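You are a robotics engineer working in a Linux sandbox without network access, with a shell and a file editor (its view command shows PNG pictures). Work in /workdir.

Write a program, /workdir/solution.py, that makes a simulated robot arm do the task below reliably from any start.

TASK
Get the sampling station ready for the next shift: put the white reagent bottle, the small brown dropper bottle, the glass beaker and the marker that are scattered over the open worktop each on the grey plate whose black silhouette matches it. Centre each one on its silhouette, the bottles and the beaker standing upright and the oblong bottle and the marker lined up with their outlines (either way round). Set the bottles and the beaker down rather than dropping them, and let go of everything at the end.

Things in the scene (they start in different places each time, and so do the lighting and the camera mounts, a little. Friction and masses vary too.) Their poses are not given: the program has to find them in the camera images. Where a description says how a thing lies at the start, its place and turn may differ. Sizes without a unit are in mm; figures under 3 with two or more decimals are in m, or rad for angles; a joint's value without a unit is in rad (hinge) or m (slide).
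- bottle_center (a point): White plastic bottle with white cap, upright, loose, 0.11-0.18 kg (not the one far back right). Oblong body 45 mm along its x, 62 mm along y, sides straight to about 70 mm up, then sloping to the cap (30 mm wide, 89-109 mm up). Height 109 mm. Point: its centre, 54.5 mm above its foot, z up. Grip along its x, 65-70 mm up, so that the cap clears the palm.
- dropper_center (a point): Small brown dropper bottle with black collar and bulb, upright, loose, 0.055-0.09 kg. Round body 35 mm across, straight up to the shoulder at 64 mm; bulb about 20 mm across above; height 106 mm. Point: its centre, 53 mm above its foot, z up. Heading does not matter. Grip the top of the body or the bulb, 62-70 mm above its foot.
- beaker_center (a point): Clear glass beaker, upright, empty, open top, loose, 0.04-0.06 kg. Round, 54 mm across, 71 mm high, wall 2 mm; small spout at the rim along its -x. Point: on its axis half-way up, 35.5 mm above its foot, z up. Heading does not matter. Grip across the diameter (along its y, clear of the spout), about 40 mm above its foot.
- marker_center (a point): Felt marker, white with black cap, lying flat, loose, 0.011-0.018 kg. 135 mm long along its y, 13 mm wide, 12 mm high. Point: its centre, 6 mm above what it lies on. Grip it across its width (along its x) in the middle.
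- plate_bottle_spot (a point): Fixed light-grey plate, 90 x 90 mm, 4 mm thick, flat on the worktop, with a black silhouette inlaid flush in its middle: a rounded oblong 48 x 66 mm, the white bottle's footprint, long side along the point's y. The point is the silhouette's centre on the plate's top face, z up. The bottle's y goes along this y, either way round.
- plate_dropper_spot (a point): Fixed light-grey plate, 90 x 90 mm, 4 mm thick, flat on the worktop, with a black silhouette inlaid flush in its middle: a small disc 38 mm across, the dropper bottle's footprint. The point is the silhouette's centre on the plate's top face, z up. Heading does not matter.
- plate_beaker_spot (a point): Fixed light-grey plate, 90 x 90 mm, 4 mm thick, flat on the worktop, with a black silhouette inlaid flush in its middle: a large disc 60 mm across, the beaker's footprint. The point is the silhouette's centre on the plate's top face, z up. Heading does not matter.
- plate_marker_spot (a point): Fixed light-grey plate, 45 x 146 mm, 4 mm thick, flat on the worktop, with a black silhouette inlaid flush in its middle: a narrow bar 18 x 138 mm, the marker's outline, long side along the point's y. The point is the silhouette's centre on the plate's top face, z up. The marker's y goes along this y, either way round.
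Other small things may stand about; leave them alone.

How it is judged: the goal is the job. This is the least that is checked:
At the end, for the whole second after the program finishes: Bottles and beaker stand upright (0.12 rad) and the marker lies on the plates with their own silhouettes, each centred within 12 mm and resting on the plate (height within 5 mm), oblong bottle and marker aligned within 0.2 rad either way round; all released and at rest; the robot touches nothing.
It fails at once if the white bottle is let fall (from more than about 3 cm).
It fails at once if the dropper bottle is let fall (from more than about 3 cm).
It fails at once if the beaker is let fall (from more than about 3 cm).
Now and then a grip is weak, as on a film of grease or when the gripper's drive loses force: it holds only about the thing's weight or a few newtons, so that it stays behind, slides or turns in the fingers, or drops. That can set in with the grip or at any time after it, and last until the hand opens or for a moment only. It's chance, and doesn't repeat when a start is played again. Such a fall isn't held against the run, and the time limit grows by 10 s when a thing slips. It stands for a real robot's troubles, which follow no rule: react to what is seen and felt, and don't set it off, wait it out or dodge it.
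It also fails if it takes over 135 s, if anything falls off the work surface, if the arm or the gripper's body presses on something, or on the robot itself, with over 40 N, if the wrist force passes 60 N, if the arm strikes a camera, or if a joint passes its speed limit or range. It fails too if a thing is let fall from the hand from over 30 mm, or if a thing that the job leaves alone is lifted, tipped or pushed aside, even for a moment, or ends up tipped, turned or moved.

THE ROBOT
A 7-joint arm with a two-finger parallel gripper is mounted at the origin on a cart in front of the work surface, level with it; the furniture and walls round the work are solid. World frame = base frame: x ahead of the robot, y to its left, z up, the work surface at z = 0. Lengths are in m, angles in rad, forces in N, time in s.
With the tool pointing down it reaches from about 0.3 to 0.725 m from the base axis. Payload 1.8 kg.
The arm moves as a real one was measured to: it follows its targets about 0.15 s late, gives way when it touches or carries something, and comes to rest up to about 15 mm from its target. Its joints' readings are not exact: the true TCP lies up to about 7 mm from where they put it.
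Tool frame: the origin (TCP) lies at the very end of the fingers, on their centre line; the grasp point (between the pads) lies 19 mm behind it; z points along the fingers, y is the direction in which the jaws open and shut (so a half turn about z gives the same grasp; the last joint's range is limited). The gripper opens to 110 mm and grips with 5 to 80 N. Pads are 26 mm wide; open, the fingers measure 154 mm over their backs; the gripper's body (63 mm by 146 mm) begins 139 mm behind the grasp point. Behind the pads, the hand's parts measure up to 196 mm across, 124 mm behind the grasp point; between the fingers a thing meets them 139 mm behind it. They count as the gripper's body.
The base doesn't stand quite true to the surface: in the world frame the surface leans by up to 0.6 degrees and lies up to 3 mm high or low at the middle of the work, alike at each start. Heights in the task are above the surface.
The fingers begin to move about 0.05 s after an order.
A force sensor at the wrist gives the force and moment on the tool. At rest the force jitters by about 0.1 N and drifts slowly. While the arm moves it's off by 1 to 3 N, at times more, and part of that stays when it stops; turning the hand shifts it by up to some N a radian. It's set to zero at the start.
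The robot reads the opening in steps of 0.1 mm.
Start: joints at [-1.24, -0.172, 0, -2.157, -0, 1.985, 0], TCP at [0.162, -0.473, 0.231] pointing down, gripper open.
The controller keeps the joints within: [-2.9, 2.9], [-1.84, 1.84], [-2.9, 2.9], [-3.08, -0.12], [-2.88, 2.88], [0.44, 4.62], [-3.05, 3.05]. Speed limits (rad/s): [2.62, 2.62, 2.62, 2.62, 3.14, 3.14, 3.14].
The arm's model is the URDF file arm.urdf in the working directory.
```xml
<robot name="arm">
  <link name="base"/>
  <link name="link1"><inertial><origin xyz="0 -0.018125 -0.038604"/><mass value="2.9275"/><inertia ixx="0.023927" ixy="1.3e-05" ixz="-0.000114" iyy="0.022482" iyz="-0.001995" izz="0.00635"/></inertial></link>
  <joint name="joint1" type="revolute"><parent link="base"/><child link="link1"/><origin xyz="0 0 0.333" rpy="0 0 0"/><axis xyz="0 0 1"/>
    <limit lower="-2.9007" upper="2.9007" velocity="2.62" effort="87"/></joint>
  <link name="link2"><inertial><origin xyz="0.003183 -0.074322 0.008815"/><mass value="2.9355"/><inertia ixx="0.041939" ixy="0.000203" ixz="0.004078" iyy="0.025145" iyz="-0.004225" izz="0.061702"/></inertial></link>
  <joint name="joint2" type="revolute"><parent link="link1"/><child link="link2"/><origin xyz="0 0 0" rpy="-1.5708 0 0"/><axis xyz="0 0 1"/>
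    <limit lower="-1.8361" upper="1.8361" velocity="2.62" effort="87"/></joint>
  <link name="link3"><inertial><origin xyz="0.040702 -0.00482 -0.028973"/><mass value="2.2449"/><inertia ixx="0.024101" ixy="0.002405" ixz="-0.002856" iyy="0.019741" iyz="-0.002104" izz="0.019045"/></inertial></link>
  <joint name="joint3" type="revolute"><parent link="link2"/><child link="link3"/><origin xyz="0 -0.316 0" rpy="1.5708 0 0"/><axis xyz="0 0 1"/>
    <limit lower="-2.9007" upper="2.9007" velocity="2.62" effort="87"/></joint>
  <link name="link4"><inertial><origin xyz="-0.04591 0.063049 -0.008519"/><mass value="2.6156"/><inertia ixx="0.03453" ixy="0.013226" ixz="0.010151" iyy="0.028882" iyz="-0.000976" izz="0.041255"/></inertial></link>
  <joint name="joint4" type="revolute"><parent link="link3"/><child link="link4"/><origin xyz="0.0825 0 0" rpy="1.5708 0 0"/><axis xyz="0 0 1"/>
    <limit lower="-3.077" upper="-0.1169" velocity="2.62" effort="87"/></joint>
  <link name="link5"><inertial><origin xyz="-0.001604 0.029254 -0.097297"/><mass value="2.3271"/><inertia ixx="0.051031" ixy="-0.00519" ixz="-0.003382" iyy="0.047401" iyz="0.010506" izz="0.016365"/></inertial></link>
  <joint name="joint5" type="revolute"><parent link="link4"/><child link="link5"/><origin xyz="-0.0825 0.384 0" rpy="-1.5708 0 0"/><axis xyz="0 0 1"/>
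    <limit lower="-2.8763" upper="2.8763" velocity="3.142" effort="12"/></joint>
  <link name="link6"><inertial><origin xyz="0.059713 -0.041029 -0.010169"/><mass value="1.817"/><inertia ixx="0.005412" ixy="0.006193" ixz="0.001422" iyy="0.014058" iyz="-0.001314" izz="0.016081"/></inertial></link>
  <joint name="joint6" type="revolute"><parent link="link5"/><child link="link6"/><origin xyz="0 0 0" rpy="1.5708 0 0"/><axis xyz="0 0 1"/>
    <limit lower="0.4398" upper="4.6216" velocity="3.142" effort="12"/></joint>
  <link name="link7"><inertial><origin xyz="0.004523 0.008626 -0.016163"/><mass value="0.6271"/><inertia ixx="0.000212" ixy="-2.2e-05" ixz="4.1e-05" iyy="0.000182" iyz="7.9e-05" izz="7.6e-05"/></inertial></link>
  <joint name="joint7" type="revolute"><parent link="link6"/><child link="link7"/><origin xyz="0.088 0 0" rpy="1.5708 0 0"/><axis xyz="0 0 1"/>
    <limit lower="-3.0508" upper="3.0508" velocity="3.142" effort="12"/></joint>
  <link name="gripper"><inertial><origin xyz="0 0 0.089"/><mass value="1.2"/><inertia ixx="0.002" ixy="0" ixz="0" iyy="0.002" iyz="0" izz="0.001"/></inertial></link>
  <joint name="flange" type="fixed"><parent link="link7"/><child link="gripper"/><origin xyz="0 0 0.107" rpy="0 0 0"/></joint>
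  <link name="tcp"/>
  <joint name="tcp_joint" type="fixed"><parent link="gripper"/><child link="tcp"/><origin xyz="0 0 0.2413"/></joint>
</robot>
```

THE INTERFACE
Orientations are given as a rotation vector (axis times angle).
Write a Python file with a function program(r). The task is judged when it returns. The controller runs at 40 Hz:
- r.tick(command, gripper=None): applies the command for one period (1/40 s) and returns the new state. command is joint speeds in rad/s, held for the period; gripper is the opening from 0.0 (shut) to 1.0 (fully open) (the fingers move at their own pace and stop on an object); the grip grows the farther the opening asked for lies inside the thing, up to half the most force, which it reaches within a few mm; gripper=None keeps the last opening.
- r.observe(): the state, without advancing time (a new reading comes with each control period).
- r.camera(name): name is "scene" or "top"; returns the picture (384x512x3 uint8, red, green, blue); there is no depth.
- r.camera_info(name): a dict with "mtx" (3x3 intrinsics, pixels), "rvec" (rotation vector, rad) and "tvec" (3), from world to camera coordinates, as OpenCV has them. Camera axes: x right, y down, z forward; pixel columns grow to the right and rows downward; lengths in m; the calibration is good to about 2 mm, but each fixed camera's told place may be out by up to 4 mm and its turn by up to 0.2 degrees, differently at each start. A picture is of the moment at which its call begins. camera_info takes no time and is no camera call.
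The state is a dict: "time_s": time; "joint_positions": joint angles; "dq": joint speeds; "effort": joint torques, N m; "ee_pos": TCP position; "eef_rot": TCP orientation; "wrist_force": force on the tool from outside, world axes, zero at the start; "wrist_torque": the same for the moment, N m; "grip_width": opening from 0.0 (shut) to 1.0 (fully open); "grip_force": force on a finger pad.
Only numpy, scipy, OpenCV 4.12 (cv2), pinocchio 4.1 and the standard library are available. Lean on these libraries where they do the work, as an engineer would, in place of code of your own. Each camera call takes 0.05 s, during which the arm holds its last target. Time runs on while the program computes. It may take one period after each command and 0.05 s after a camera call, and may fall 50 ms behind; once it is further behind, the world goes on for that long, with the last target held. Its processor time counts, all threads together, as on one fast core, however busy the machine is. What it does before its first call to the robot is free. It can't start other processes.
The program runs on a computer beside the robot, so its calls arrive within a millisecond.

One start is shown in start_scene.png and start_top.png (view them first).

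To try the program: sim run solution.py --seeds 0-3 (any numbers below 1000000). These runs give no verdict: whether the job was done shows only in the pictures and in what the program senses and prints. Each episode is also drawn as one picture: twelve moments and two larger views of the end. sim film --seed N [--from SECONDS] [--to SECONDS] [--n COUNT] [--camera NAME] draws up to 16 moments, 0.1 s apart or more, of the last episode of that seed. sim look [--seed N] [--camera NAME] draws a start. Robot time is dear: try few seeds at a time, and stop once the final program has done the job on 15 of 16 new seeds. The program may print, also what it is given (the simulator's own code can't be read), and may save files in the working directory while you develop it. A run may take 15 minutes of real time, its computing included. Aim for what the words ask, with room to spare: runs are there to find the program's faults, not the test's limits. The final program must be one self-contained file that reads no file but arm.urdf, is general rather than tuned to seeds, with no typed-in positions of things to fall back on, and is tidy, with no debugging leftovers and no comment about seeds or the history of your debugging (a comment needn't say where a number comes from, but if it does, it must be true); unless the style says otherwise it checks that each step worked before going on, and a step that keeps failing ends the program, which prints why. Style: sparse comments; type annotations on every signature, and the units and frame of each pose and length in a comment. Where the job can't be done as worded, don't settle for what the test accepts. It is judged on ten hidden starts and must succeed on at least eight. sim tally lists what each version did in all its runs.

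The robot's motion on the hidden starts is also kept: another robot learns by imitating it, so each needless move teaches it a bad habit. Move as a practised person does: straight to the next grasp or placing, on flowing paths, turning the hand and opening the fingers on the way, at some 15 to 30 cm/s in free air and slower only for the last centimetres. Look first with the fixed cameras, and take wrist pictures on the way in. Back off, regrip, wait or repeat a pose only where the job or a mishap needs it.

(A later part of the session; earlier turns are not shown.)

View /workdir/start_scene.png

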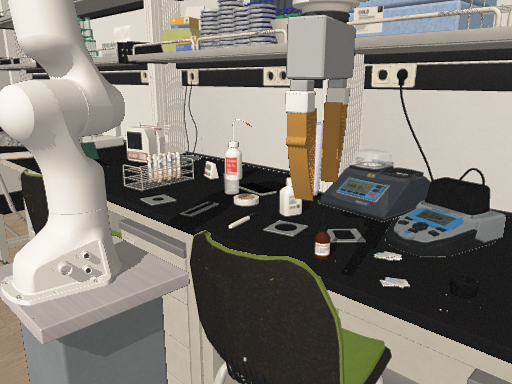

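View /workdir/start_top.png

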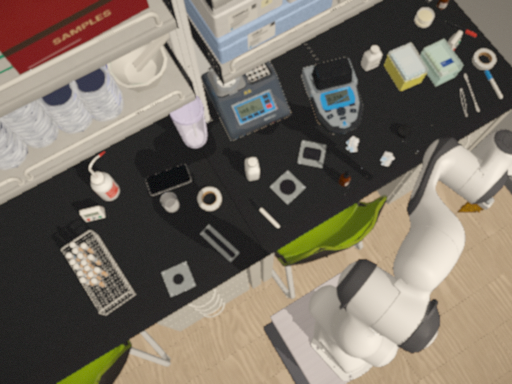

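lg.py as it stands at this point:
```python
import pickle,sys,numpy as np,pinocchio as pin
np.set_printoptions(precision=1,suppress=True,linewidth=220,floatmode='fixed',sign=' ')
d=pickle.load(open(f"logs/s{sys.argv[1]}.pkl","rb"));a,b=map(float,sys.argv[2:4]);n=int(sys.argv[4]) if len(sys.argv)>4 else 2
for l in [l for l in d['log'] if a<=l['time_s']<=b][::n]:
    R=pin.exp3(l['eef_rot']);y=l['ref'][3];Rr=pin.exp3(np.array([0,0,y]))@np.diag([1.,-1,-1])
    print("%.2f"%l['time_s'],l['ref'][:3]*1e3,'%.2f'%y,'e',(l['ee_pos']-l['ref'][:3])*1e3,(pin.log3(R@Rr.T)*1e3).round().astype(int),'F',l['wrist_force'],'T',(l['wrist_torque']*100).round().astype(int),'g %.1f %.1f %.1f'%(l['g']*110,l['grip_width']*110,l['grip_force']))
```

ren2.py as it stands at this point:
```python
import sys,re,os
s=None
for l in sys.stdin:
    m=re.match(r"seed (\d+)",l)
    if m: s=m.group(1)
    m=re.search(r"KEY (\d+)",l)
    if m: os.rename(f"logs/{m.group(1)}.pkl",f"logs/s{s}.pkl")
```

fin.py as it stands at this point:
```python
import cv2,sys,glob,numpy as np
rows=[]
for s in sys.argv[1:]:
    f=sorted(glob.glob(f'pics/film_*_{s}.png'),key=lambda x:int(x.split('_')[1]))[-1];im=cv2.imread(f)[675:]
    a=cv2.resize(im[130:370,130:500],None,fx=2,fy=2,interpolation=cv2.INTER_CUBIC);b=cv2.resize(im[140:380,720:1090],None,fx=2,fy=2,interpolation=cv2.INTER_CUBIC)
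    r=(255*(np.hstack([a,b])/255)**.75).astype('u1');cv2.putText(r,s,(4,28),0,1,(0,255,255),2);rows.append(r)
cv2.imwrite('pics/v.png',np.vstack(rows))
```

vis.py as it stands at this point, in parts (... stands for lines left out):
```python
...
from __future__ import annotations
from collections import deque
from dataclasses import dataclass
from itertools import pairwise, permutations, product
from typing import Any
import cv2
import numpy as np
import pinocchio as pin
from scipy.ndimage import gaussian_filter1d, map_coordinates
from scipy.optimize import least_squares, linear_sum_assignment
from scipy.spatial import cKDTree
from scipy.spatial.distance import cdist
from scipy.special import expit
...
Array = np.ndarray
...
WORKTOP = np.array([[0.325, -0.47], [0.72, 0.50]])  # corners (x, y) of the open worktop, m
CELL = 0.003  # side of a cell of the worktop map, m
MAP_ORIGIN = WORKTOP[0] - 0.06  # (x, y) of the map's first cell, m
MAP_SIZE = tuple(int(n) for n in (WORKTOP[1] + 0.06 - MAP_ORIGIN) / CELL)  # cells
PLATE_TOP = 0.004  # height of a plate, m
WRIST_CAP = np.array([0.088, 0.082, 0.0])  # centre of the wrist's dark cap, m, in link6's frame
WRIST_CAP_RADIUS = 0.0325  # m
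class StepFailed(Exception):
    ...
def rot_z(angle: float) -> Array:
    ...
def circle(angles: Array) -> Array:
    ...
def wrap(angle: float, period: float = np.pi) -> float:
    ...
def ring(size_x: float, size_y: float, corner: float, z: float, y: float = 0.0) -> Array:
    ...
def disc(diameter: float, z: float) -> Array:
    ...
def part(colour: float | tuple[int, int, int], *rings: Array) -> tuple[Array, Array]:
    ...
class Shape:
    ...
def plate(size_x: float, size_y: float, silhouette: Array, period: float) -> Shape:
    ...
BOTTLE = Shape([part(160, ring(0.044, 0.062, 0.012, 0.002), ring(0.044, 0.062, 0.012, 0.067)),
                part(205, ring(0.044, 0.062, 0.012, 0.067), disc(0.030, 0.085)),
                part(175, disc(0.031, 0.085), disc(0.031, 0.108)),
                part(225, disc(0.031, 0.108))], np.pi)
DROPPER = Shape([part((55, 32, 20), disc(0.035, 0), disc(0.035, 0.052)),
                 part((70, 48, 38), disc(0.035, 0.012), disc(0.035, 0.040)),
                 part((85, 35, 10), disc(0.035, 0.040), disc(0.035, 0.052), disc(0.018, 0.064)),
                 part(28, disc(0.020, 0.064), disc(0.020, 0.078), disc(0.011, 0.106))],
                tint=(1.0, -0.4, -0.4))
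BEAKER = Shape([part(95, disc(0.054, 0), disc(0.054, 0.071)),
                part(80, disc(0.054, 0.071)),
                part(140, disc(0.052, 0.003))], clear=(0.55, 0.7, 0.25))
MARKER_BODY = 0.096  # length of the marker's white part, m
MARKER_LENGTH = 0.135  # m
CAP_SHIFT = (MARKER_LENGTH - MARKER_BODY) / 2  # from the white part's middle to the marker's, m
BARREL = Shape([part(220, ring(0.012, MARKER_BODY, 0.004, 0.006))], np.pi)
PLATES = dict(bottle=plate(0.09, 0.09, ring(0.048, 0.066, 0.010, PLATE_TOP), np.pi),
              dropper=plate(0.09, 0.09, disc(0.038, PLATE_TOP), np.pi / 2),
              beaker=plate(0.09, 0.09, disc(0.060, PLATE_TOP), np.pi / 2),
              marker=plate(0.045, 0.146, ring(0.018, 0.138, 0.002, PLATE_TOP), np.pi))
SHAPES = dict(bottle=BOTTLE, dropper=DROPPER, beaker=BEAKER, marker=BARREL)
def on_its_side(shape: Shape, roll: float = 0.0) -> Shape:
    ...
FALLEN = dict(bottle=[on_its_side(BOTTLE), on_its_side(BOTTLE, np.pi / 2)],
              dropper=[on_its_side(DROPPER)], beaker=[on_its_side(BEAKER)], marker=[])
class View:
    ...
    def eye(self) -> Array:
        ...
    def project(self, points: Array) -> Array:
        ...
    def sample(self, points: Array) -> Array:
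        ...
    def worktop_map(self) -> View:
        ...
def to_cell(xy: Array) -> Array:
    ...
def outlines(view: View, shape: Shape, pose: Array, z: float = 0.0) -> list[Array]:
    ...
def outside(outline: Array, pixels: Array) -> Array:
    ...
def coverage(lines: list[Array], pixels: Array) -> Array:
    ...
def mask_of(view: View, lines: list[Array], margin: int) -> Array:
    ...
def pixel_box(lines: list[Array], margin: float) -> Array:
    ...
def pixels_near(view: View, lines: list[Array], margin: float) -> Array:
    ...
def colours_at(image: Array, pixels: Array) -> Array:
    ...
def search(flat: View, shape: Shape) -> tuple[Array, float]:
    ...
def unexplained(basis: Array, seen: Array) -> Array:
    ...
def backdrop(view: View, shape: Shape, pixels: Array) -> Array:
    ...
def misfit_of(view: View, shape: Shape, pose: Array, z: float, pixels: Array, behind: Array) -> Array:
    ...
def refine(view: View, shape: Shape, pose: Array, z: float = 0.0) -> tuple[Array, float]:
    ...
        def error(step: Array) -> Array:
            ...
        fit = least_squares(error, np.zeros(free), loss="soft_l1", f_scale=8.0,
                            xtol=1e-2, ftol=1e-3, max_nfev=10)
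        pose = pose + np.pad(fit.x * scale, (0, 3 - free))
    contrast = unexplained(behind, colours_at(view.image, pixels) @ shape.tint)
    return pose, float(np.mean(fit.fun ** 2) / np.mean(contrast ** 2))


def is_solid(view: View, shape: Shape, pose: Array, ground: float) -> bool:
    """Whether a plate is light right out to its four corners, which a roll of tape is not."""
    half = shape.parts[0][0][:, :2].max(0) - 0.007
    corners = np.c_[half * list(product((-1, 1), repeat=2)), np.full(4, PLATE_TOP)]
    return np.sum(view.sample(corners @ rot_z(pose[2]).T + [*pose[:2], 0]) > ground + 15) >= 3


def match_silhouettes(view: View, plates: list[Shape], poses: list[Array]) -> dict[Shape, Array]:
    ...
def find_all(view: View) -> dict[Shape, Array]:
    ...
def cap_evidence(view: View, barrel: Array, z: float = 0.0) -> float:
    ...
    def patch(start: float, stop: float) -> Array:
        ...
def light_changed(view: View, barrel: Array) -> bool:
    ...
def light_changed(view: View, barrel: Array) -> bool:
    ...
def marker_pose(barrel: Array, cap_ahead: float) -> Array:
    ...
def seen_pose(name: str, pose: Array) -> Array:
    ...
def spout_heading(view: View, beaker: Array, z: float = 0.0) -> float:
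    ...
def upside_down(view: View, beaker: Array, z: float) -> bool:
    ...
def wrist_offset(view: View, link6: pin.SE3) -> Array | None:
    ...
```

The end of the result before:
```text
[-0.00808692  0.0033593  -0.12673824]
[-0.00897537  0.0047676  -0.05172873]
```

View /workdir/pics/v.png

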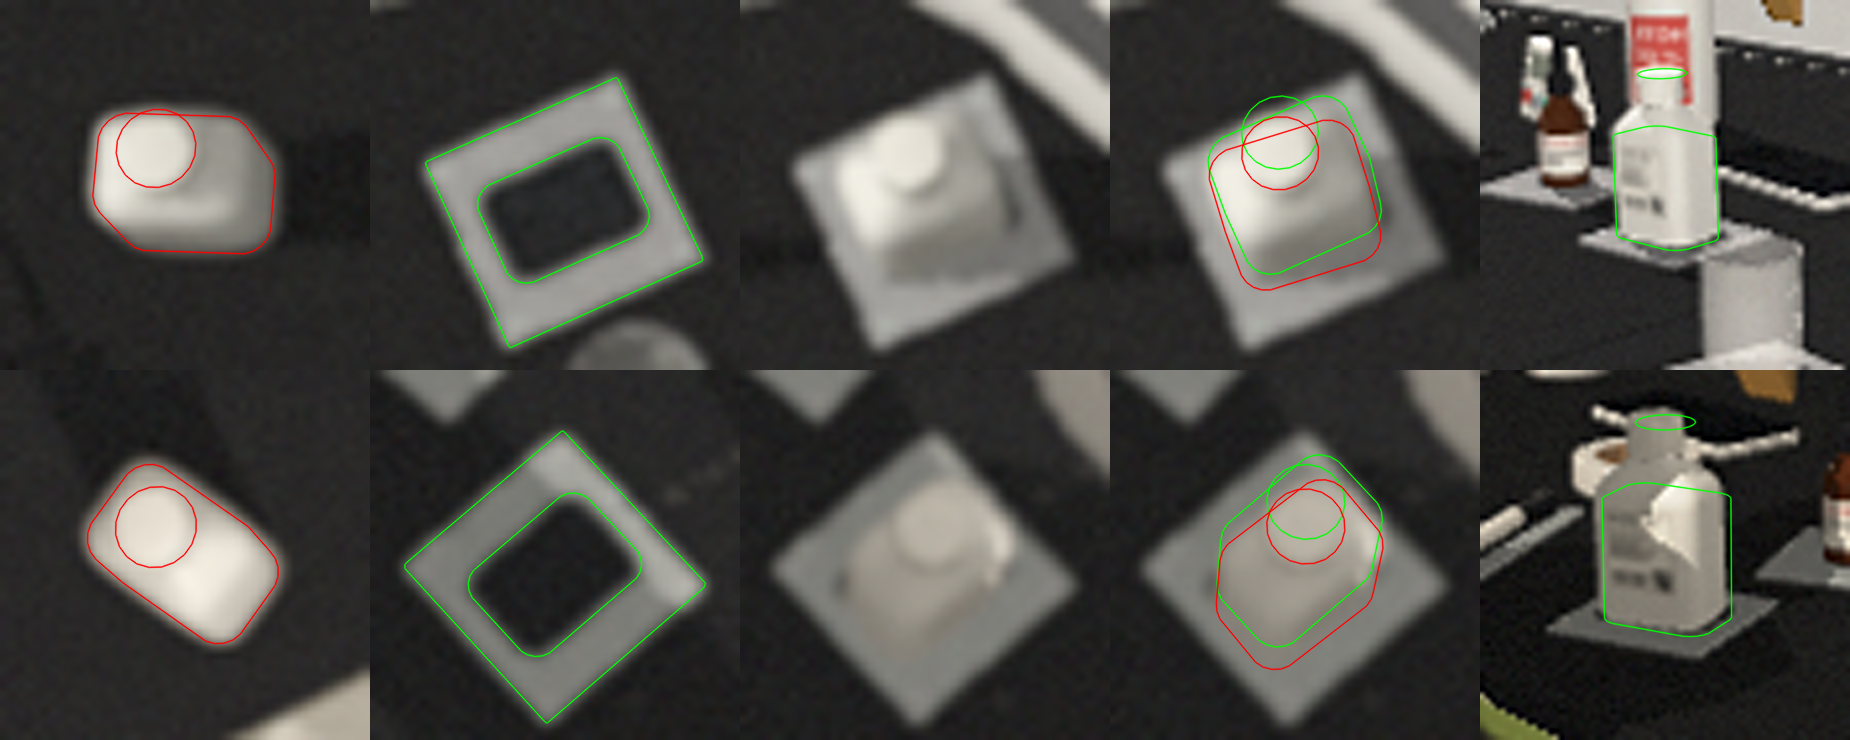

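```bash
cd /workdir && cat > st.py <<'E'
import pickle,sys
exec(open('vis.py').read());exec(open('rest.py').read())
V=lambda n,im:View(im.astype('f4'),d[n]['mtx']@np.c_[cv2.Rodrigues(d[n]['rvec'])[0],d[n]['tvec']])
class R:
    def observe(s): return d['log'][0]
out=[]
for s in [*range(1,17),110,111]:
    d=pickle.load(open(f"logs/s{s}.pkl","rb"));arm=Arm(R());L=d['log']
    a=V('top',d['pics'][0][2]);P=find_all(a)
    bare=np.where(mask_of(a,[l for sh in SHAPES.values() for l in outlines(a,sh,P[sh])],2)[...,None],np.median(a.worktop_map().image,(0,1)),a.image)
    f=np.array([x['grip_force'] for x in L]);rel=np.flatnonzero((f[:-1]>1)&(f[1:]<=1))
    for n,i in enumerate(rel):
        st=L[i];p=st['ee_pos'];Rm=pin.exp3(st['eef_rot'])
        name=min(PLATES,key=lambda n:np.linalg.norm(P[PLATES[n]][:2]-p[:2]));pl=P[PLATES[name]]
        if np.linalg.norm(pl[:2]-p[:2])>.025: continue
        tops=[x for x in d['pics'] if x[0]=='top']
        pre=[x for x in tops if x[1]['time_s']<st['time_s']][-1];off=wrist_offset(V('top',pre[2]),arm.links(pre[1]['joint_positions'])[6])
        nxt=[L[j]['time_s'] for j in rel[n+1:] if np.linalg.norm(L[j]['ee_pos'][:2]-pl[:2])<.025]
        qs=[]
        for _,s2,im in tops:
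            if st['time_s']<s2['time_s']<min(nxt+[1e9])-1:
                v=V('top',im);v.bare=bare;sp,ra=arm.spine(s2['joint_positions']);pt=np.r_[pl[:2],.04];ray=v.eye-pt;ray/=np.linalg.norm(ray)
                if (np.linalg.norm(np.cross(sp-pt,ray),axis=1)<ra+.04).any(): continue
                q,m=refine(v,SHAPES[name],pl,.004)
                if m<.2: qs.append(q)
        if not qs or off is None: continue
        q=np.median(qs,0);jaw=Rm[:2,1]*np.sign(Rm[0,1]);rad=p[:2]/np.linalg.norm(p[:2])
        tot=(q[:2]-p[:2])@jaw*1e3;e=tot-off@jaw*1e3;yaw=np.arctan2(Rm[1,0],Rm[0,0])
        print(s,f"{name:8s} yaw {yaw:5.2f} jaw {jaw.round(2)} jr {jaw@rad:5.2f} off {(off*1e3).round(1)} seen-read {tot:5.1f} resid {e:5.1f}")
        out.append((s,*jaw,jaw@rad,jaw@[-rad[1],rad[0]],np.sign(Rm[0,1]),off@jaw*1e3,tot,e,name=='bottle',name=='dropper',name=='beaker'))
o=np.array(out,float);np.save('st.npy',o)
print('rms',o[:,7].std(),o[:,8].std(),np.sqrt((o[:,8]**2).mean()))
for nm,X in dict(world=o[:,1:3],radial=o[:,3:5],rh=o[:,3:6],all=o[:,3:7]).items():
    w=np.linalg.lstsq(X,o[:,8],rcond=None)[0];print(nm,w.round(2),(o[:,8]-X@w).std())
E
python st.py
```

```text
1 marker   yaw -0.04 jaw [0.04 1.  ] jr  0.30 off [-5.4  4.7] seen-read   4.3 resid  -0.2
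1 dropper  yaw -0.04 jaw [0.04 1.  ] jr -0.12 off [-4.9  5.7] seen-read   7.3 resid   1.7
1 bottle   yaw  2.27 jaw [0.76 0.65] jr  1.00 off [-4.2  3.2] seen-read  -4.4 resid  -3.3
1 beaker   yaw  1.73 jaw [0.99 0.16] jr  0.84 off [-5.3  6.8] seen-read  -5.4 resid  -1.2
2 dropper  yaw -1.23 jaw [0.94 0.33] jr  0.77 off [0.6 1.9] seen-read   1.2 resid  -0.0
2 beaker   yaw  0.19 jaw [ 0.19 -0.98] jr -0.27 off [ 1.6 -0.2] seen-read   0.2 resid  -0.2
2 bottle   yaw  0.91 jaw [ 0.79 -0.61] jr  0.63 off [1.6 0.6] seen-read  -1.7 resid  -2.6
2 marker   yaw  0.11 jaw [ 0.11 -0.99] jr -0.32 off [ 2.2 -0.5] seen-read  -0.5 resid  -1.2
3 bottle   yaw -1.41 jaw [0.99 0.16] jr  0.98 off [-0.9 -2.2] seen-read  -4.9 resid  -3.7
3 beaker   yaw -2.17 jaw [ 0.83 -0.56] jr  0.97 off [-0.5 -2.2] seen-read  -1.4 resid  -2.2
3 dropper  yaw -2.16 jaw [ 0.83 -0.56] jr  0.45 off [-1.7 -3. ] seen-read  -1.0 resid  -1.3
3 marker   yaw  0.35 jaw [ 0.34 -0.94] jr -0.36 off [-1.7 -4.2] seen-read   4.7 resid   1.3
4 beaker   yaw -1.24 jaw [0.95 0.33] jr  0.48 off [-9.3  4.8] seen-read  -9.4 resid  -2.1
4 dropper  yaw -1.24 jaw [0.95 0.33] jr  0.94 off [-8.1  1.9] seen-read  -8.4 resid  -1.3
4 bottle   yaw -2.26 jaw [ 0.77 -0.64] jr  0.42 off [-7.1 -0.2] seen-read  -6.8 resid  -1.4
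4 marker   yaw -0.11 jaw [0.11 0.99] jr -0.22 off [-8.4  2.6] seen-read   1.8 resid   0.1
5 bottle   yaw  1.21 jaw [ 0.94 -0.35] jr  0.71 off [-3.6 -0.2] seen-read  -7.7 resid  -4.4
5 beaker   yaw  1.28 jaw [ 0.96 -0.29] jr  0.97 off [-4.1  1.2] seen-read  -7.1 resid  -2.9
5 dropper  yaw  1.31 jaw [ 0.97 -0.26] jr  0.54 off [-2.8 -1.8] seen-read  -4.9 resid  -2.7
5 marker   yaw  0.32 jaw [ 0.31 -0.95] jr  0.10 off [-4.7 -0.6] seen-read   0.9 resid   1.8
5 marker   yaw  0.28 jaw [ 0.27 -0.96] jr  0.06 off [-4.6 -0.4] seen-read  -0.6 resid   0.3
6 dropper  yaw  0.19 jaw [ 0.19 -0.98] jr  0.23 off [-0.5 -0.1] seen-read   0.0 resid   0.1
6 beaker   yaw  0.91 jaw [ 0.79 -0.61] jr  0.96 off [ 0.  -0.7] seen-read   0.9 resid   0.4
6 marker   yaw  0.23 jaw [ 0.23 -0.97] jr -0.46 off [-0.4 -2.4] seen-read   3.1 resid   0.9
6 bottle   yaw  1.37 jaw [ 0.98 -0.19] jr  0.89 off [-0.6 -1.1] seen-read  -3.4 resid  -3.0
7 dropper  yaw -1.77 jaw [ 0.98 -0.2 ] jr  0.92 off [0.2 3. ] seen-read   0.4 resid   0.8
7 beaker   yaw -2.02 jaw [ 0.9  -0.43] jr  1.00 off [0.5 1.9] seen-read  -1.9 resid  -1.5
7 marker   yaw  0.04 jaw [ 0.04 -1.  ] jr  0.00 off [0.1 1.2] seen-read  -1.2 resid  -0.0
7 bottle   yaw  1.17 jaw [ 0.92 -0.39] jr  0.75 off [-0.1  0.8] seen-read  -0.9 resid  -0.5
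7 marker   yaw  0.07 jaw [ 0.07 -1.  ] jr  0.04 off [0.3 1.1] seen-read  -1.8 resid  -0.7
8 dropper  yaw -1.24 jaw [0.95 0.32] jr  1.00 off [-2.9 -1.5] seen-read  -5.8 resid  -2.6
8 bottle   yaw -1.11 jaw [0.9  0.44] jr  0.96 off [-2.4 -2.6] seen-read  -6.1 resid  -2.8
8 marker   yaw -0.07 jaw [0.07 1.  ] jr -0.29 off [-3.   0.6] seen-read   0.3 resid  -0.0
8 beaker   yaw  0.45 jaw [ 0.44 -0.9 ] jr  0.93 off [-3.3  1.4] seen-read  -4.7 resid  -2.0
9 beaker   yaw -1.89 jaw [ 0.95 -0.31] jr  1.00 off [3.3 2. ] seen-read   3.2 resid   0.6
9 marker   yaw  0.22 jaw [ 0.22 -0.97] jr -0.30 off [ 3.1 -0.4] seen-read   1.5 resid   0.5
9 bottle   yaw -1.13 jaw [0.9  0.43] jr  0.86 off [2.2 1.7] seen-read   0.3 resid  -2.5
9 dropper  yaw -1.13 jaw [0.9  0.43] jr  0.40 off [3.  3.1] seen-read   3.7 resid  -0.3
10 dropper  yaw -1.24 jaw [0.94 0.33] jr  0.81 off [-2.3  2.8] seen-read  -2.6 resid  -1.3
10 bottle   yaw  1.01 jaw [ 0.84 -0.53] jr  0.47 off [-2.3  0.3] seen-read  -3.4 resid  -1.3
10 beaker   yaw  0.91 jaw [ 0.79 -0.61] jr  0.27 off [-1.4  0.6] seen-read  -3.0 resid  -1.6
10 marker   yaw  0.35 jaw [ 0.34 -0.94] jr  0.85 off [-3.   4.7] seen-read  -8.2 resid  -2.8
11 marker   yaw  0.23 jaw [ 0.23 -0.97] jr -0.26 off [-9.3 -2.5] seen-read  -0.2 resid  -0.5
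11 bottle   yaw  0.81 jaw [ 0.72 -0.69] jr  0.21 off [-6.2 -2.2] seen-read  -4.8 resid  -1.9
11 dropper  yaw  0.82 jaw [ 0.73 -0.68] jr  0.90 off [-6.9  1.9] seen-read  -8.6 resid  -2.2
11 beaker   yaw  0.86 jaw [ 0.76 -0.65] jr  0.56 off [-7.1 -1.5] seen-read  -4.0 resid   0.4
12 beaker   yaw -1.19 jaw [0.93 0.37] jr  0.99 off [-2.1  0.3] seen-read  -3.1 resid  -1.3
12 bottle   yaw  1.06 jaw [ 0.87 -0.49] jr  0.68 off [-2.2  1.6] seen-read  -5.0 resid  -2.4
12 marker   yaw -0.04 jaw [0.04 1.  ] jr -0.41 off [-4.5  3.6] seen-read   4.4 resid   1.0
12 dropper  yaw -0.04 jaw [0.04 1.  ] jr -0.62 off [-4.5  4.6] seen-read   6.4 resid   1.9
13 bottle   yaw -1.95 jaw [ 0.93 -0.37] jr  0.76 off [-0.  0.] seen-read  -3.9 resid  -3.9
13 beaker   yaw -1.49 jaw [1.   0.08] jr  0.94 off [ 0.4 -0.3] seen-read  -1.5 resid  -1.9
13 dropper  yaw -1.49 jaw [1.   0.08] jr  1.00 off [0.1 0.7] seen-read  -2.6 resid  -2.7
13 marker   yaw -0.07 jaw [0.07 1.  ] jr  0.64 off [ 0.7 -0.7] seen-read  -2.0 resid  -1.4
14 marker   yaw  0.00 jaw [ 0. -1.] jr  0.00 off [-3.4  6.7] seen-read  -6.1 resid   0.5
14 beaker   yaw  0.81 jaw [ 0.72 -0.69] jr  0.99 off [-2.1  6.8] seen-read  -7.8 resid  -1.5
14 dropper  yaw  0.81 jaw [ 0.73 -0.69] jr  0.35 off [-3.8  5.5] seen-read  -7.8 resid  -1.3
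14 bottle   yaw  2.15 jaw [0.84 0.55] jr  1.00 off [-3.1  4.7] seen-read   1.9 resid   1.9
15 beaker   yaw -2.13 jaw [ 0.85 -0.53] jr  0.97 off [-2.6  5.4] seen-read  -7.1 resid  -2.0
15 marker   yaw  0.31 jaw [ 0.31 -0.95] jr -0.16 off [-3.7  0.6] seen-read  -3.1 resid  -1.4
15 bottle   yaw  0.85 jaw [ 0.75 -0.66] jr  0.94 off [-3.5  6. ] seen-read  -6.8 resid  -0.2
16 beaker   yaw  1.51 jaw [ 1.   -0.06] jr  0.97 off [-3.8 -2.4] seen-read   0.4 resid   4.1
16 marker   yaw  0.39 jaw [ 0.38 -0.92] jr  0.19 off [-3.6 -3.1] seen-read   1.5 resid  -0.0
16 dropper  yaw  0.39 jaw [ 0.38 -0.93] jr  0.68 off [-3.2 -2.2] seen-read  -2.0 resid  -2.8
16 bottle   yaw  1.33 jaw [ 0.97 -0.24] jr  0.63 off [-3.6 -3.5] seen-read  -3.6 resid  -0.9
110 beaker   yaw -1.93 jaw [ 0.94 -0.35] jr  0.97 off [-8.3 -0.4] seen-read  -7.5 resid   0.2
110 marker   yaw  0.11 jaw [ 0.11 -0.99] jr  0.66 off [-8.3  0.5] seen-read  -2.5 resid  -1.1
110 dropper  yaw  0.11 jaw [ 0.11 -0.99] jr -0.37 off [-9.6 -1.4] seen-read   2.3 resid   2.0
110 bottle   yaw  1.58 jaw [1.   0.01] jr  0.96 off [-8.9 -1.5] seen-read -15.5 resid  -6.6
110 bottle   yaw  1.58 jaw [1.   0.01] jr  0.96 off [-8.8 -1.1] seen-read -15.3 resid  -6.5
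111 beaker   yaw  0.55 jaw [ 0.52 -0.85] jr  0.97 off [-3.9 -0.6] seen-read   2.3 resid   3.8
111 dropper  yaw  0.55 jaw [ 0.52 -0.85] jr  0.60 off [-3.6 -2.6] seen-read  -1.6 resid  -1.9
111 marker   yaw  0.35 jaw [ 0.34 -0.94] jr  0.09 off [-2.4 -3.6] seen-read   2.4 resid  -0.2
111 bottle   yaw  1.82 jaw [0.97 0.25] jr  0.94 off [-3.2 -2.4] seen-read  -9.2 resid  -5.5
111 bottle   yaw  1.82 jaw [0.97 0.25] jr  0.94 off [-2.5 -2.4] seen-read  -7.9 resid  -4.9
rms 4.472611389526549 2.0088929955888983 2.3013153834678968
world [-2.04 -0.18] 1.7929825295900346
radial [-1.97  0.38] 1.776644549092639
rh [-1.97  0.37 -0.01] 1.776626630682492
all [-1.54  0.32  0.1   0.15] 1.726278129631851
```

```bash
cd /workdir && cat > bc2.py <<'E'
import pickle,sys
exec(open('vis.py').read())
V=lambda n,im:View(im.astype('f4'),d[n]['mtx']@np.c_[cv2.Rodrigues(d[n]['rvec'])[0],d[n]['tvec']])
rows=[]
for s in (110,111,14):
    d=pickle.load(open(f"logs/s{s}.pkl","rb"))
    a=V('top',d['pics'][0][2]);P=find_all(a);pl=P[PLATES['bottle']];print(pl,P[BOTTLE],P[PLATES['beaker']],V('scene',d['pics'][1][2]).eye)
    ims=[]
    def crop(v,p,dr=(),S=45):
        c=v.project(np.r_[p[:2],.04]).round();k=450/S
        im=cv2.resize(cv2.getRectSubPix(v.image,(S,S),tuple(c)).astype('u1'),(450,450),interpolation=cv2.INTER_CUBIC)
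        for sh,q,z,col in dr:
            for l in outlines(v,sh,q,z): cv2.polylines(im,[(((l-c+S//2+.5)*k-.5)*16).astype('i4')],True,col,1,cv2.LINE_AA,4)
        ims.append(im)
    crop(V('scene',d['pics'][1][2]),pl,[(PLATES['bottle'],pl,0,(0,255,0))],61)
    crop(V('scene',d['pics'][-2][2]),pl,[(BOTTLE,pl,.004,(0,255,0))],61)
    crop(V('top',d['pics'][-1][2]),pl,[],41)
    crop(V('top',d['pics'][-1][2]),pl,[(BOTTLE,pl,.004,(0,255,0))],41)
    rows.append(np.hstack(ims))
cv2.imwrite('pics/v.png',np.vstack(rows)[...,::-1])
E
python bc2.py; python lg.py 110 32 35.5 4
```

View /workdir/pics/v.png

```text
[0.57278024 0.17547872 0.00842191] [0.44680573 0.36416074 2.67269392] [ 0.41183775 -0.05573666  1.38445801] [-0.3645995  -0.82412827  0.39470764]
[ 0.44266343 -0.04134727  0.24815427] [0.39337594 0.36353129 2.07463856] [ 0.42164115 -0.40494738  0.17164576] [-0.35505537 -0.81059272  0.40070949]
[0.43209599 0.30017254 0.57998905] [0.62719118 0.16333714 2.5059218 ] [ 0.43518437 -0.29594169  1.21879898] [-0.35248542 -0.81813286  0.39189807]
32.01 [ 573.5  179.7   51.0] 1.45 e [ 0.4 -0.2 -0.8] [-1  0 -1] F [-3.0  4.2 -0.2] T [-17  -1  13] g 54.7 62.5 0.0
32.11 [ 573.5  179.7   51.0] 1.45 e [ 0.5 -0.2 -0.8] [-1  0 -1] F [-2.9  4.4  0.1] T [-20  -7  12] g 45.7 53.4 0.1
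32.21 [ 573.5  179.7   51.0] 1.45 e [ 0.5 -0.1 -0.8] [-1  0 -1] F [-3.7  4.2 -0.4] T [-16   7  12] g 36.7 44.6 3.2
32.31 [ 573.5  179.7   51.0] 1.45 e [ 0.4  0.1 -0.8] [-1  0 -1] F [-3.0  3.8  0.2] T [-30 -12  13] g 4.5 41.5 39.4
32.41 [ 573.5  179.7   51.2] 1.45 e [ 0.4  0.1 -0.9] [-1  0 -1] F [-3.1  4.0  0.2] T [-28 -11  13] g 0.0 41.5 39.4
32.51 [ 573.5  179.7   53.4] 1.45 e [ 0.4  0.1 -3.1] [-1  0 -1] F [-3.0  4.2 -0.7] T [-21 -12  13] g 0.0 41.5 39.4
32.61 [ 573.6  179.7   60.6] 1.45 e [ 0.9  0.6 -9.0] [ 0 -2  0] F [-3.1  3.9 -3.1] T [-18  -2  13] g 0.0 41.5 39.4
32.71 [ 573.9  179.7   72.9] 1.45 e [  0.8   1.1 -14.6] [ 1 -4 -3] F [-3.1  4.5 -5.4] T [-18   0  14] g 0.0 41.5 39.4
32.81 [ 575.4  179.1   83.7] 1.48 e [ -0.8   1.6 -11.8] [  1  -3 -25] F [-3.1  3.8 -3.3] T [-16   1  12] g 0.0 41.5 39.4
32.91 [ 578.1  178.0   85.6] 1.52 e [-2.1  2.2 -0.4] [  1  -3 -44] F [-3.6  4.7  0.3] T [-13  -4  13] g 0.0 41.5 39.4
33.06 [ 580.5  177.0   78.3] 1.56 e [-3.8 -0.2  6.1] [ -1   3 -10] F [-3.3  4.6 -1.4] T [-21 -10  15] g 0.0 41.5 39.4
33.16 [ 581.5  176.6   68.8] 1.58 e [-7.5 -2.2  5.2] [-5 17  3] F [-3.5  3.2 -2.0] T [-26   6  14] g 0.0 41.5 39.4
33.26 [ 581.6  176.6   62.6] 1.58 e [-4.4 -1.1  2.1] [-4 12  9] F [-2.8  4.2 -2.6] T [-16 -14  13] g 0.0 41.5 39.4
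33.36 [ 581.6  176.7   59.2] 1.58 e [-1.3  0.1  0.2] [-2  5  9] F [-2.6  4.3 -1.7] T [-13 -13  13] g 0.0 41.5 39.4
33.46 [ 581.6  176.7   56.4] 1.58 e [-0.5  0.2  0.9] [-1  4  9] F [-3.3  3.8 -1.4] T [-15 -10  13] g 0.0 41.5 39.4
33.56 [ 581.6  176.7   53.6] 1.58 e [-0.6 -0.0  2.0] [-1  4  9] F [-3.2  4.2 -0.8] T [-17  -9  14] g 0.0 41.5 39.4
33.66 [ 581.6  176.7   50.8] 1.58 e [-0.9 -0.1  2.4] [-1  4  7] F [-2.4  4.3 -1.7] T [-18  -5  13] g 0.0 41.5 39.4
33.76 [ 581.6  176.7   48.0] 1.58 e [-1.1 -0.1  2.2] [-1  4  4] F [-6.1  3.0 11.7] T [-61  88  15] g 0.0 41.5 39.5
33.86 [ 581.6  176.7   50.0] 1.58 e [-0.6 -0.0  0.3] [-1  2  3] F [-3.8  4.0  0.4] T [-20   8  13] g 0.0 41.5 39.4
33.96 [ 581.6  176.7   50.1] 1.58 e [-0.5  0.0  0.4] [-1  2  2] F [-3.7  4.3 -1.1] T [-20   2  13] g 44.2 41.5 39.4
34.06 [ 581.6  176.7   50.1] 1.58 e [-0.8 -0.1  0.1] [-1  3  2] F [-3.5  4.4  0.0] T [-17   1  13] g 53.2 46.2 0.1
34.16 [ 581.6  176.7   50.1] 1.58 e [-0.7  0.0  0.2] [-1  2  2] F [-3.2  4.2 -0.2] T [-18  -3  13] g 62.2 54.6 0.0
34.26 [ 581.6  176.7   50.1] 1.58 e [-0.2  0.1  0.3] [ 0  1  2] F [-3.1  4.3 -0.1] T [-17  -4  13] g 71.2 63.4 0.0
34.36 [ 581.6  176.7   50.3] 1.58 e [-0.0  0.2  0.2] [ 0  0  1] F [-3.1  4.1  0.1] T [-17  -4  13] g 75.0 72.2 0.0
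34.46 [ 581.6  176.7   52.5] 1.58 e [-0.0  0.2 -2.0] [ 0  0  1] F [-3.1  4.1 -0.4] T [-16  -5  13] g 75.0 74.7 0.0
34.56 [ 581.6  176.7   59.8] 1.58 e [ 0.8  0.4 -7.5] [ 1 -2  1] F [-3.3  4.4 -1.6] T [-19   0  14] g 75.0 74.9 0.0
34.66 [ 581.6  176.7   72.5] 1.58 e [  2.5   1.0 -12.3] [ 3 -9  1] F [-4.3  4.1 -1.3] T [-16  -2  12] g 75.0 75.1 0.0
34.76 [ 581.6  176.7   88.1] 1.58 e [  2.7   1.0 -12.8] [ 3 -9  1] F [-4.3  5.6  0.2] T [-18  -3  13] g 75.0 75.1 0.0
34.86 [ 581.6  176.7  104.1] 1.58 e [  2.6   1.0 -10.6] [ 2 -9  1] F [-3.1  4.2  1.1] T [-18  -3  14] g 75.0 75.1 0.0
34.96 [ 581.9  175.6  120.0] 1.58 e [ 1.6  1.8 -9.3] [ 2 -8  2] F [-3.6  3.5  0.3] T [-16  -2  13] g 75.0 75.1 0.0
35.06 [ 583.8  169.3  135.0] 1.57 e [-0.7  6.7 -8.8] [ 2 -7  5] F [-2.9  4.5 -0.6] T [-3  2 13] g 75.0 75.1 0.0
35.16 [ 588.3  154.0  147.6] 1.56 e [-3.5 14.8 -7.5] [ 2 -6  6] F [-5.1  6.0  0.0] T [  9   5  14] g 75.0 75.1 0.0
35.26 [ 595.2  131.1  156.6] 1.54 e [-5.1 20.0 -4.7] [ 1 -5  9] F [-4.4  5.2 -0.6] T [  7   3  13] g 75.0 75.1 0.0
35.36 [ 602.8  105.4  161.1] 1.52 e [-5.1 19.6 -1.1] [ 1 -6  9] F [-2.1  4.6  0.2] T [-12  -8  13] g 75.0 75.1 0.0
35.46 [ 609.6   82.6  161.8] 1.50 e [-4.9 14.4  2.3] [ 1 -6  6] F [-3.8  3.6  0.8] T [-31  -6  13] g 75.0 75.1 0.0
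```

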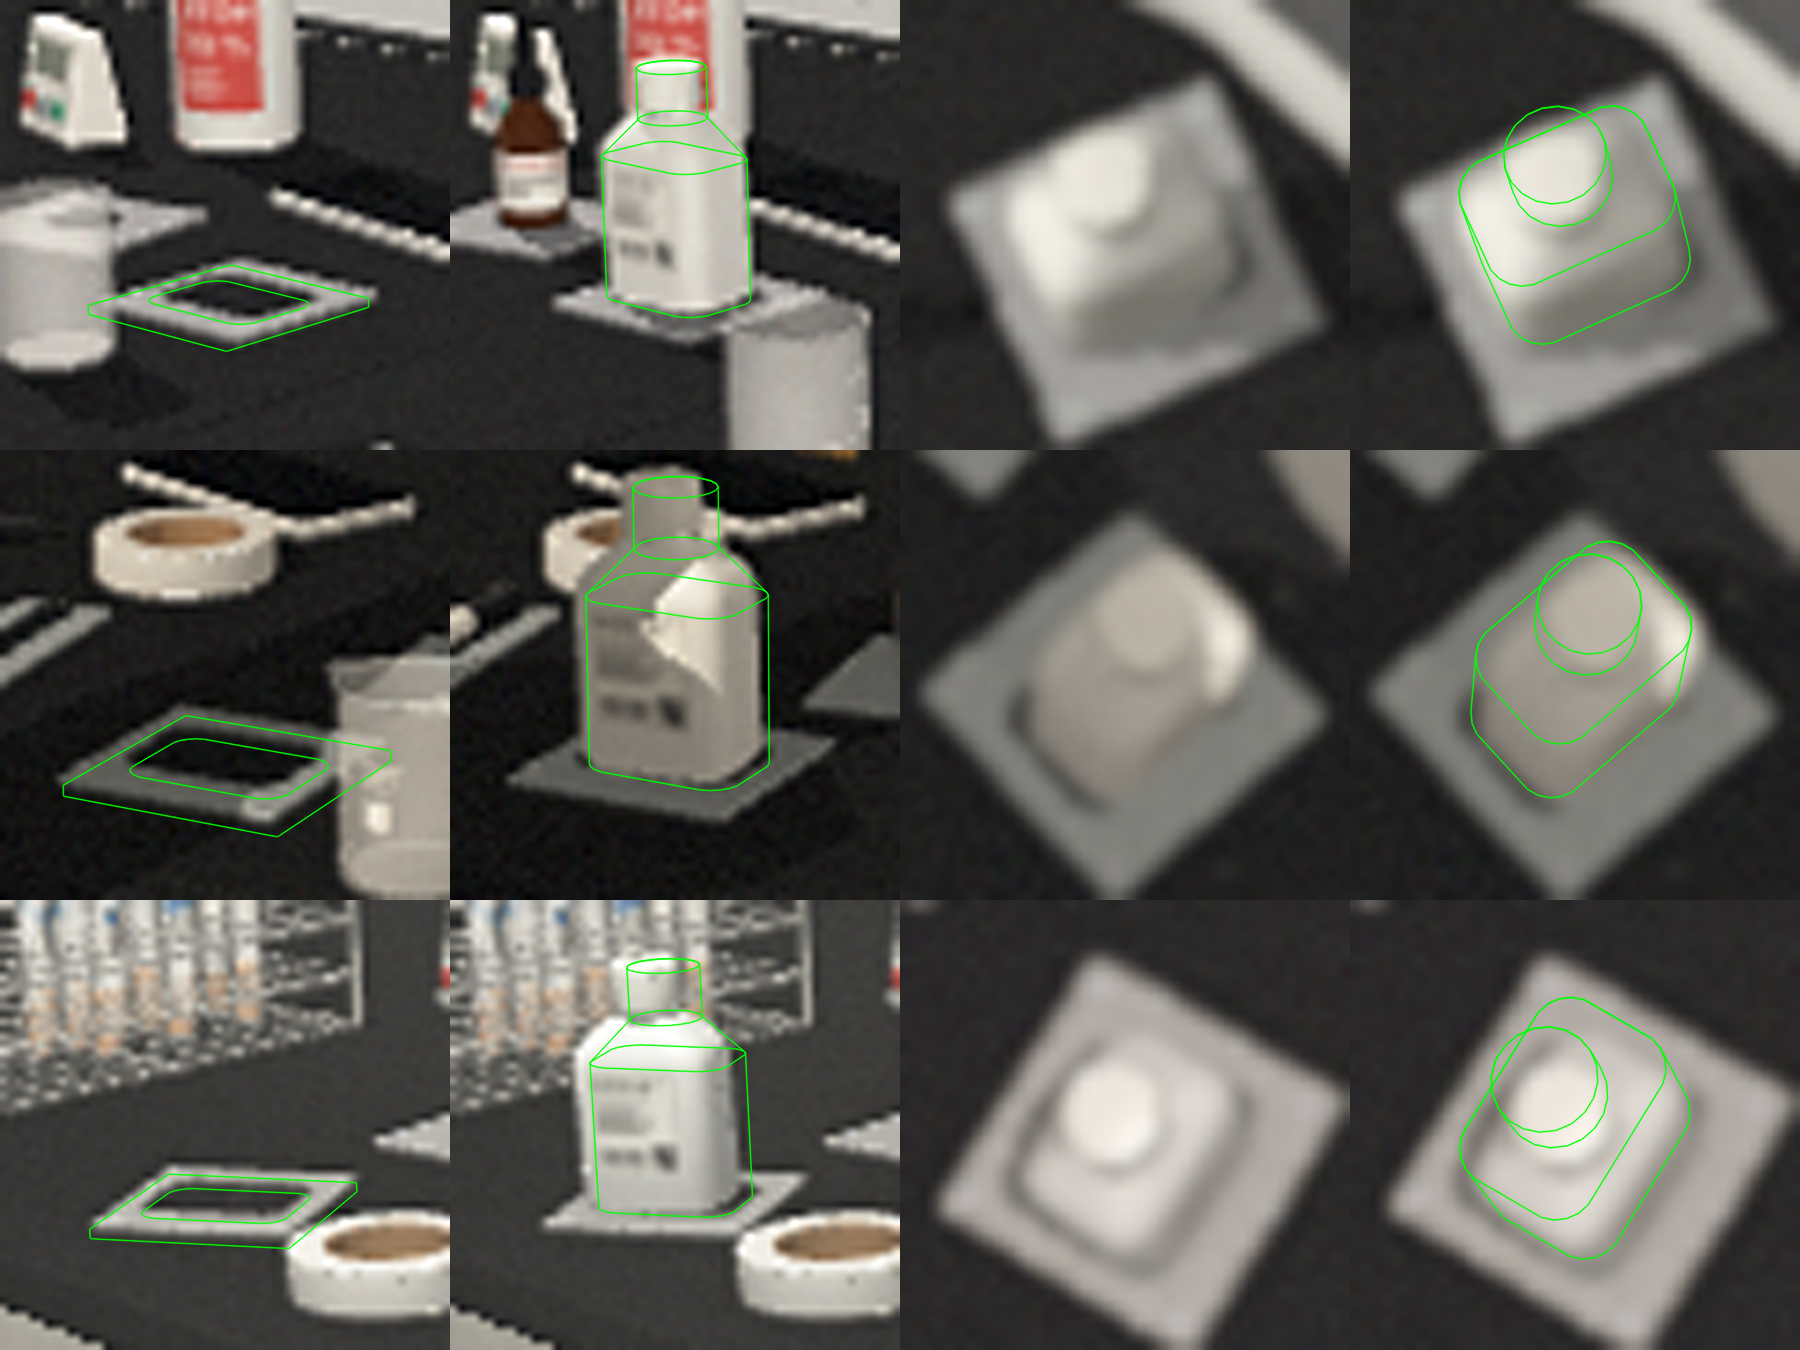

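```bash
cd /workdir && cat > bc3.py <<'E'
import pickle,sys
exec(open('vis.py').read())
V=lambda n,im:View(im.astype('f4'),d[n]['mtx']@np.c_[cv2.Rodrigues(d[n]['rvec'])[0],d[n]['tvec']])
ims=[]
def crop(v,p,dr=(),S=37,t=''):
    c=v.project(np.r_[p[:2],.05]).round();k=240/S
    im=cv2.getRectSubPix(v.image,(S,S),tuple(c));im=np.clip((im-70)*255/(im.max()-70),0,255)
    im=cv2.resize(im.astype('u1'),(240,240),interpolation=cv2.INTER_CUBIC)
    for sh,q,z,col in dr:
        for l in outlines(v,sh,q,z)[::3]: cv2.polylines(im,[(((l-c+S//2+.5)*k-.5)*16).astype('i4')],True,col,1,cv2.LINE_AA,4)
    cv2.putText(im,t,(2,16),0,.55,(255,255,0),1);ims.append(im)
for s in [1,2,3,4,5,6,7,8,9,10,11,12,13,14,15,16]:
    d=pickle.load(open(f"logs/s{s}.pkl","rb"))
    a=V('top',d['pics'][0][2]);P=find_all(a);pl=P[PLATES['bottle']]
    crop(a,P[BOTTLE],[(BOTTLE,P[BOTTLE],0,(255,0,0))],t=str(s))
    for n,st,im in d['pics'][::-1]:
        if n=='top' and np.linalg.norm(st['ee_pos'][:2]-pl[:2])>.2:break
    crop(V('top',im),pl,[(BOTTLE,pl,.004,(0,255,0))])
cv2.imwrite('pics/v.png',np.vstack([np.hstack(ims[i:i+8]) for i in range(0,32,8)])[...,::-1])
E
python bc3.py
```

View /workdir/pics/v.png

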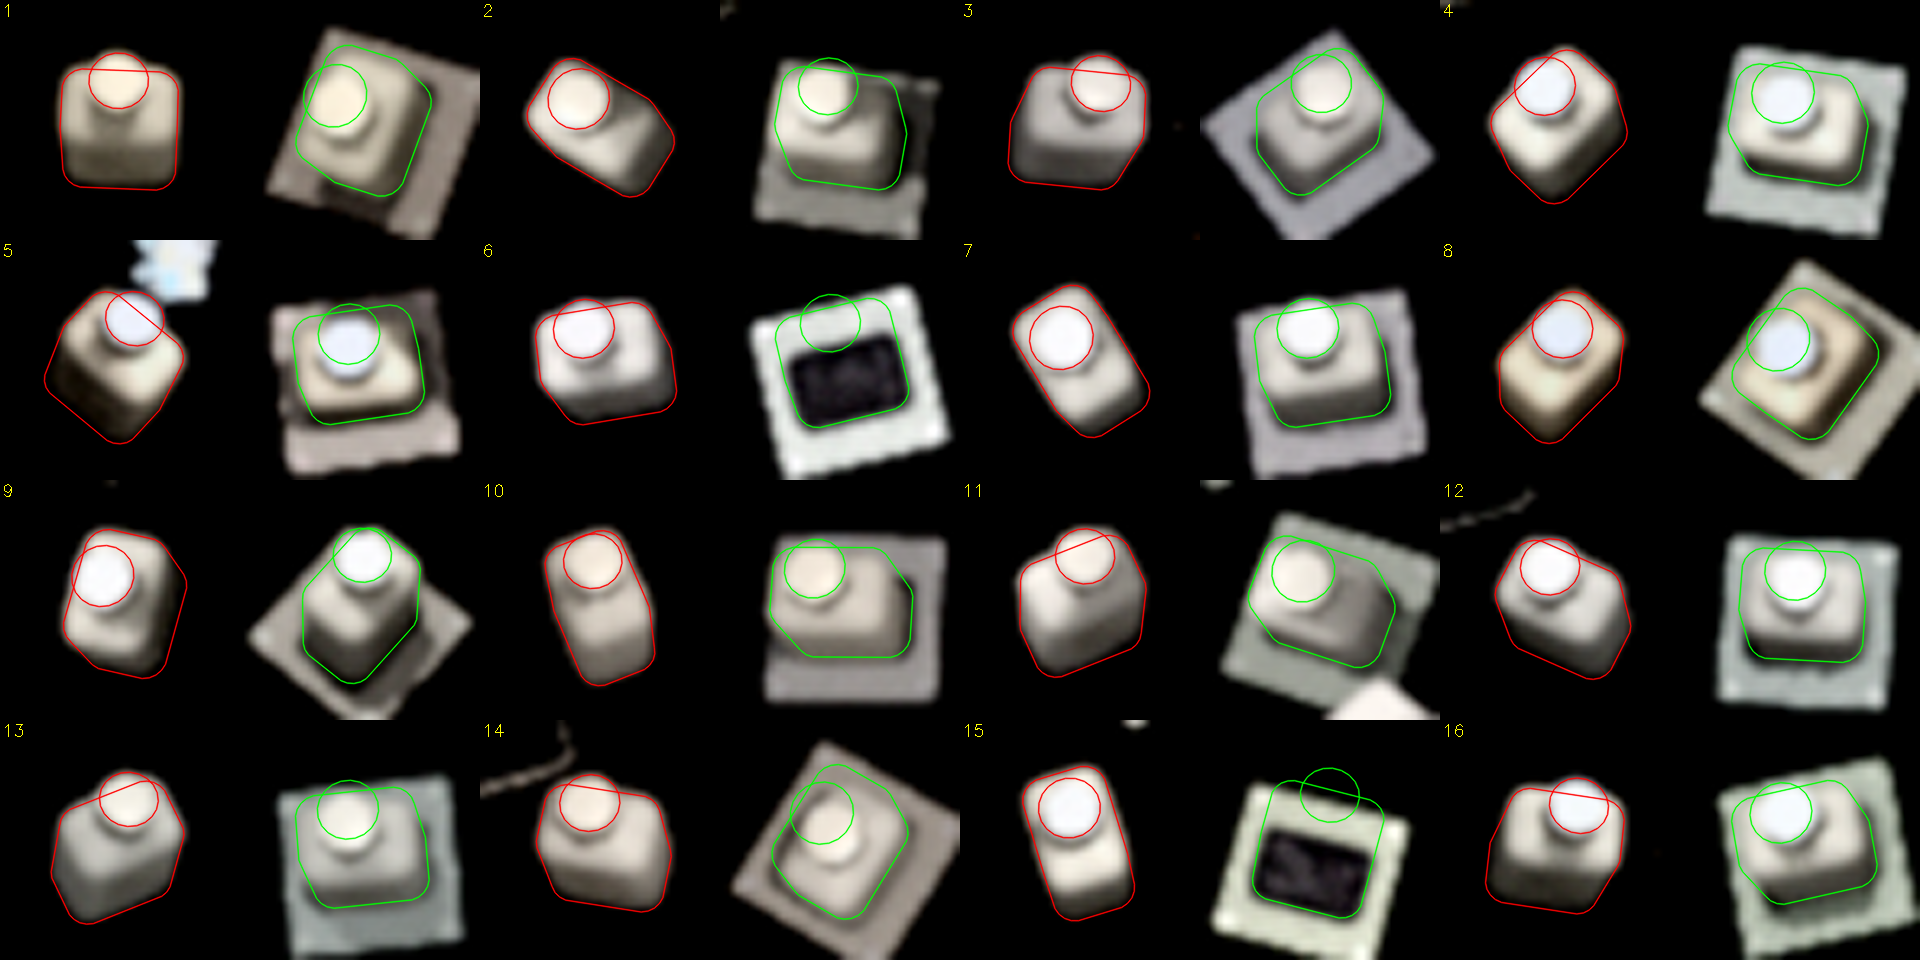

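```bash
cd /workdir && python - <<'E'
def sub(f,a,b):
    s=open(f).read();assert s.count(a)==1,(f,a,s.count(a));open(f,'w').write(s.replace(a,b))
sub('vis.py','''def is_solid(''','''def best_nearby(view: View, shape: Shape, pose: Array, z: float) -> Array:
    """The flat pose on a coarse grid round a guess at which a shape fits best."""
    pixels = pixels_near(view, outlines(view, shape, pose, z), 4.0)
    behind = backdrop(view, shape, pixels)
    guesses = pose + list(product((-0.006, 0, 0.006), (-0.006, 0, 0.006), [0]))
    return min(guesses, key=lambda p: np.mean(misfit_of(view, shape, p, z, pixels, behind) ** 2))


def is_solid(''')
sub('st.py','q,m=refine(v,SHAPES[name],pl,.004)','g=pl if name!="marker" else min((seen_pose(name,pl+[0,0,t]) for t in (0,np.pi)),key=lambda g:refine(v,BARREL,g,.004)[1]);q0=refine(v,SHAPES[name],g,.004)[0];q,m=refine(v,SHAPES[name],best_nearby(v,SHAPES[name],g,.004),.004)\n                if np.linalg.norm((q-q0)[:2])>.001: print("   DIFF",s,name,((q0-g)*1e3).round(1),((q-g)*1e3).round(1),round(m,3))')
E
python st.py | grep -e DIFF -e bottle -e rms -e radial -e world -e '^all'; python - <<'E'
import numpy as np
o=np.load('/workdir/st.npy')
for nm,k in (('bottle',o[:,9]>0),('dropper',o[:,10]>0),('beaker',o[:,11]>0),('marker',o[:,9:].sum(1)==0)):
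    w=np.linalg.lstsq(o[k,3:5],o[k,8],rcond=None)[0];print(nm,w.round(1),(o[k,8]-o[k,3:5]@w).std().round(1))
E
```

```text
1 bottle   yaw  2.27 jaw [0.76 0.65] jr  1.00 off [-4.2  3.2] seen-read  -4.4 resid  -3.3
2 bottle   yaw  0.91 jaw [ 0.79 -0.61] jr  0.63 off [1.6 0.6] seen-read  -1.8 resid  -2.7
3 bottle   yaw -1.41 jaw [0.99 0.16] jr  0.98 off [-0.9 -2.2] seen-read  -4.9 resid  -3.7
4 bottle   yaw -2.26 jaw [ 0.77 -0.64] jr  0.42 off [-7.1 -0.2] seen-read  -6.8 resid  -1.4
5 bottle   yaw  1.21 jaw [ 0.94 -0.35] jr  0.71 off [-3.6 -0.2] seen-read  -7.7 resid  -4.4
6 bottle   yaw  1.37 jaw [ 0.98 -0.19] jr  0.89 off [-0.6 -1.1] seen-read  -3.4 resid  -3.0
7 bottle   yaw  1.17 jaw [ 0.92 -0.39] jr  0.75 off [-0.1  0.8] seen-read  -0.9 resid  -0.5
8 bottle   yaw -1.11 jaw [0.9  0.44] jr  0.96 off [-2.4 -2.6] seen-read  -6.1 resid  -2.8
9 bottle   yaw -1.13 jaw [0.9  0.43] jr  0.86 off [2.2 1.7] seen-read   0.3 resid  -2.5
10 bottle   yaw  1.01 jaw [ 0.84 -0.53] jr  0.47 off [-2.3  0.3] seen-read  -3.4 resid  -1.3
   DIFF 11 marker [-38.5  -6.6 -10.8] [-37.3  -7.3 -10.7] 0.013
   DIFF 11 marker [-38.6  -7.8  -8.9] [-37.3  -7.2 -10.7] 0.012
11 bottle   yaw  0.81 jaw [ 0.72 -0.69] jr  0.21 off [-6.2 -2.2] seen-read  -4.8 resid  -1.8
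12 bottle   yaw  1.06 jaw [ 0.87 -0.49] jr  0.68 off [-2.2  1.6] seen-read  -5.1 resid  -2.4
13 bottle   yaw -1.95 jaw [ 0.93 -0.37] jr  0.76 off [-0.  0.] seen-read  -3.9 resid  -3.9
   DIFF 14 bottle [ -0.2   1.1 -30.3] [-10.   -0.9 -21.7] 0.006
   DIFF 14 bottle [ -0.1   1.1 -31.5] [-10.   -0.9 -22.9] 0.006
14 bottle   yaw  2.15 jaw [0.84 0.55] jr  1.00 off [-3.1  4.7] seen-read  -7.4 resid  -7.4
   DIFF 15 dropper [3.5 0.7 0. ] [-7.1 -2.6  0. ] 0.104
   DIFF 15 dropper [ 0.8 -0.1  0. ] [-7.1 -2.4  0. ] 0.094
   DIFF 15 dropper [2.8 0.5 0. ] [-7.4 -2.7  0. ] 0.109
   DIFF 15 dropper [3.4 0.5 0. ] [-7.3 -2.6  0. ] 0.109
   DIFF 15 dropper [3.  0.8 0. ] [-7.3 -2.6  0. ] 0.102
   DIFF 15 dropper [3.3 0.8 0. ] [-7.3 -2.6  0. ] 0.112
15 bottle   yaw  0.85 jaw [ 0.75 -0.66] jr  0.94 off [-3.5  6. ] seen-read  -6.8 resid  -0.2
16 bottle   yaw  1.33 jaw [ 0.97 -0.24] jr  0.63 off [-3.6 -3.5] seen-read  -3.6 resid  -0.9
110 bottle   yaw  1.58 jaw [1.   0.01] jr  0.96 off [-8.9 -1.5] seen-read -15.5 resid  -6.6
110 bottle   yaw  1.58 jaw [1.   0.01] jr  0.96 off [-8.8 -1.1] seen-read -15.3 resid  -6.5
111 bottle   yaw  1.82 jaw [0.97 0.25] jr  0.94 off [-3.2 -2.4] seen-read  -9.0 resid  -5.4
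111 bottle   yaw  1.82 jaw [0.97 0.25] jr  0.94 off [-2.5 -2.4] seen-read  -8.0 resid  -5.0
rms 4.463991842526843 2.1519790686963467 2.516454412492957
world [-2.37 -0.38] 1.8853795112722518
radial [-2.26  0.43] 1.8759175168914433
all [-2.01  0.36  0.02  0.09] 1.858969525557847
bottle [-4.4 -0.5] 1.7
dropper [-2.2  1.1] 1.3
beaker [-0.5  0.3] 2.0
marker [-1.7  0.1] 0.8
```

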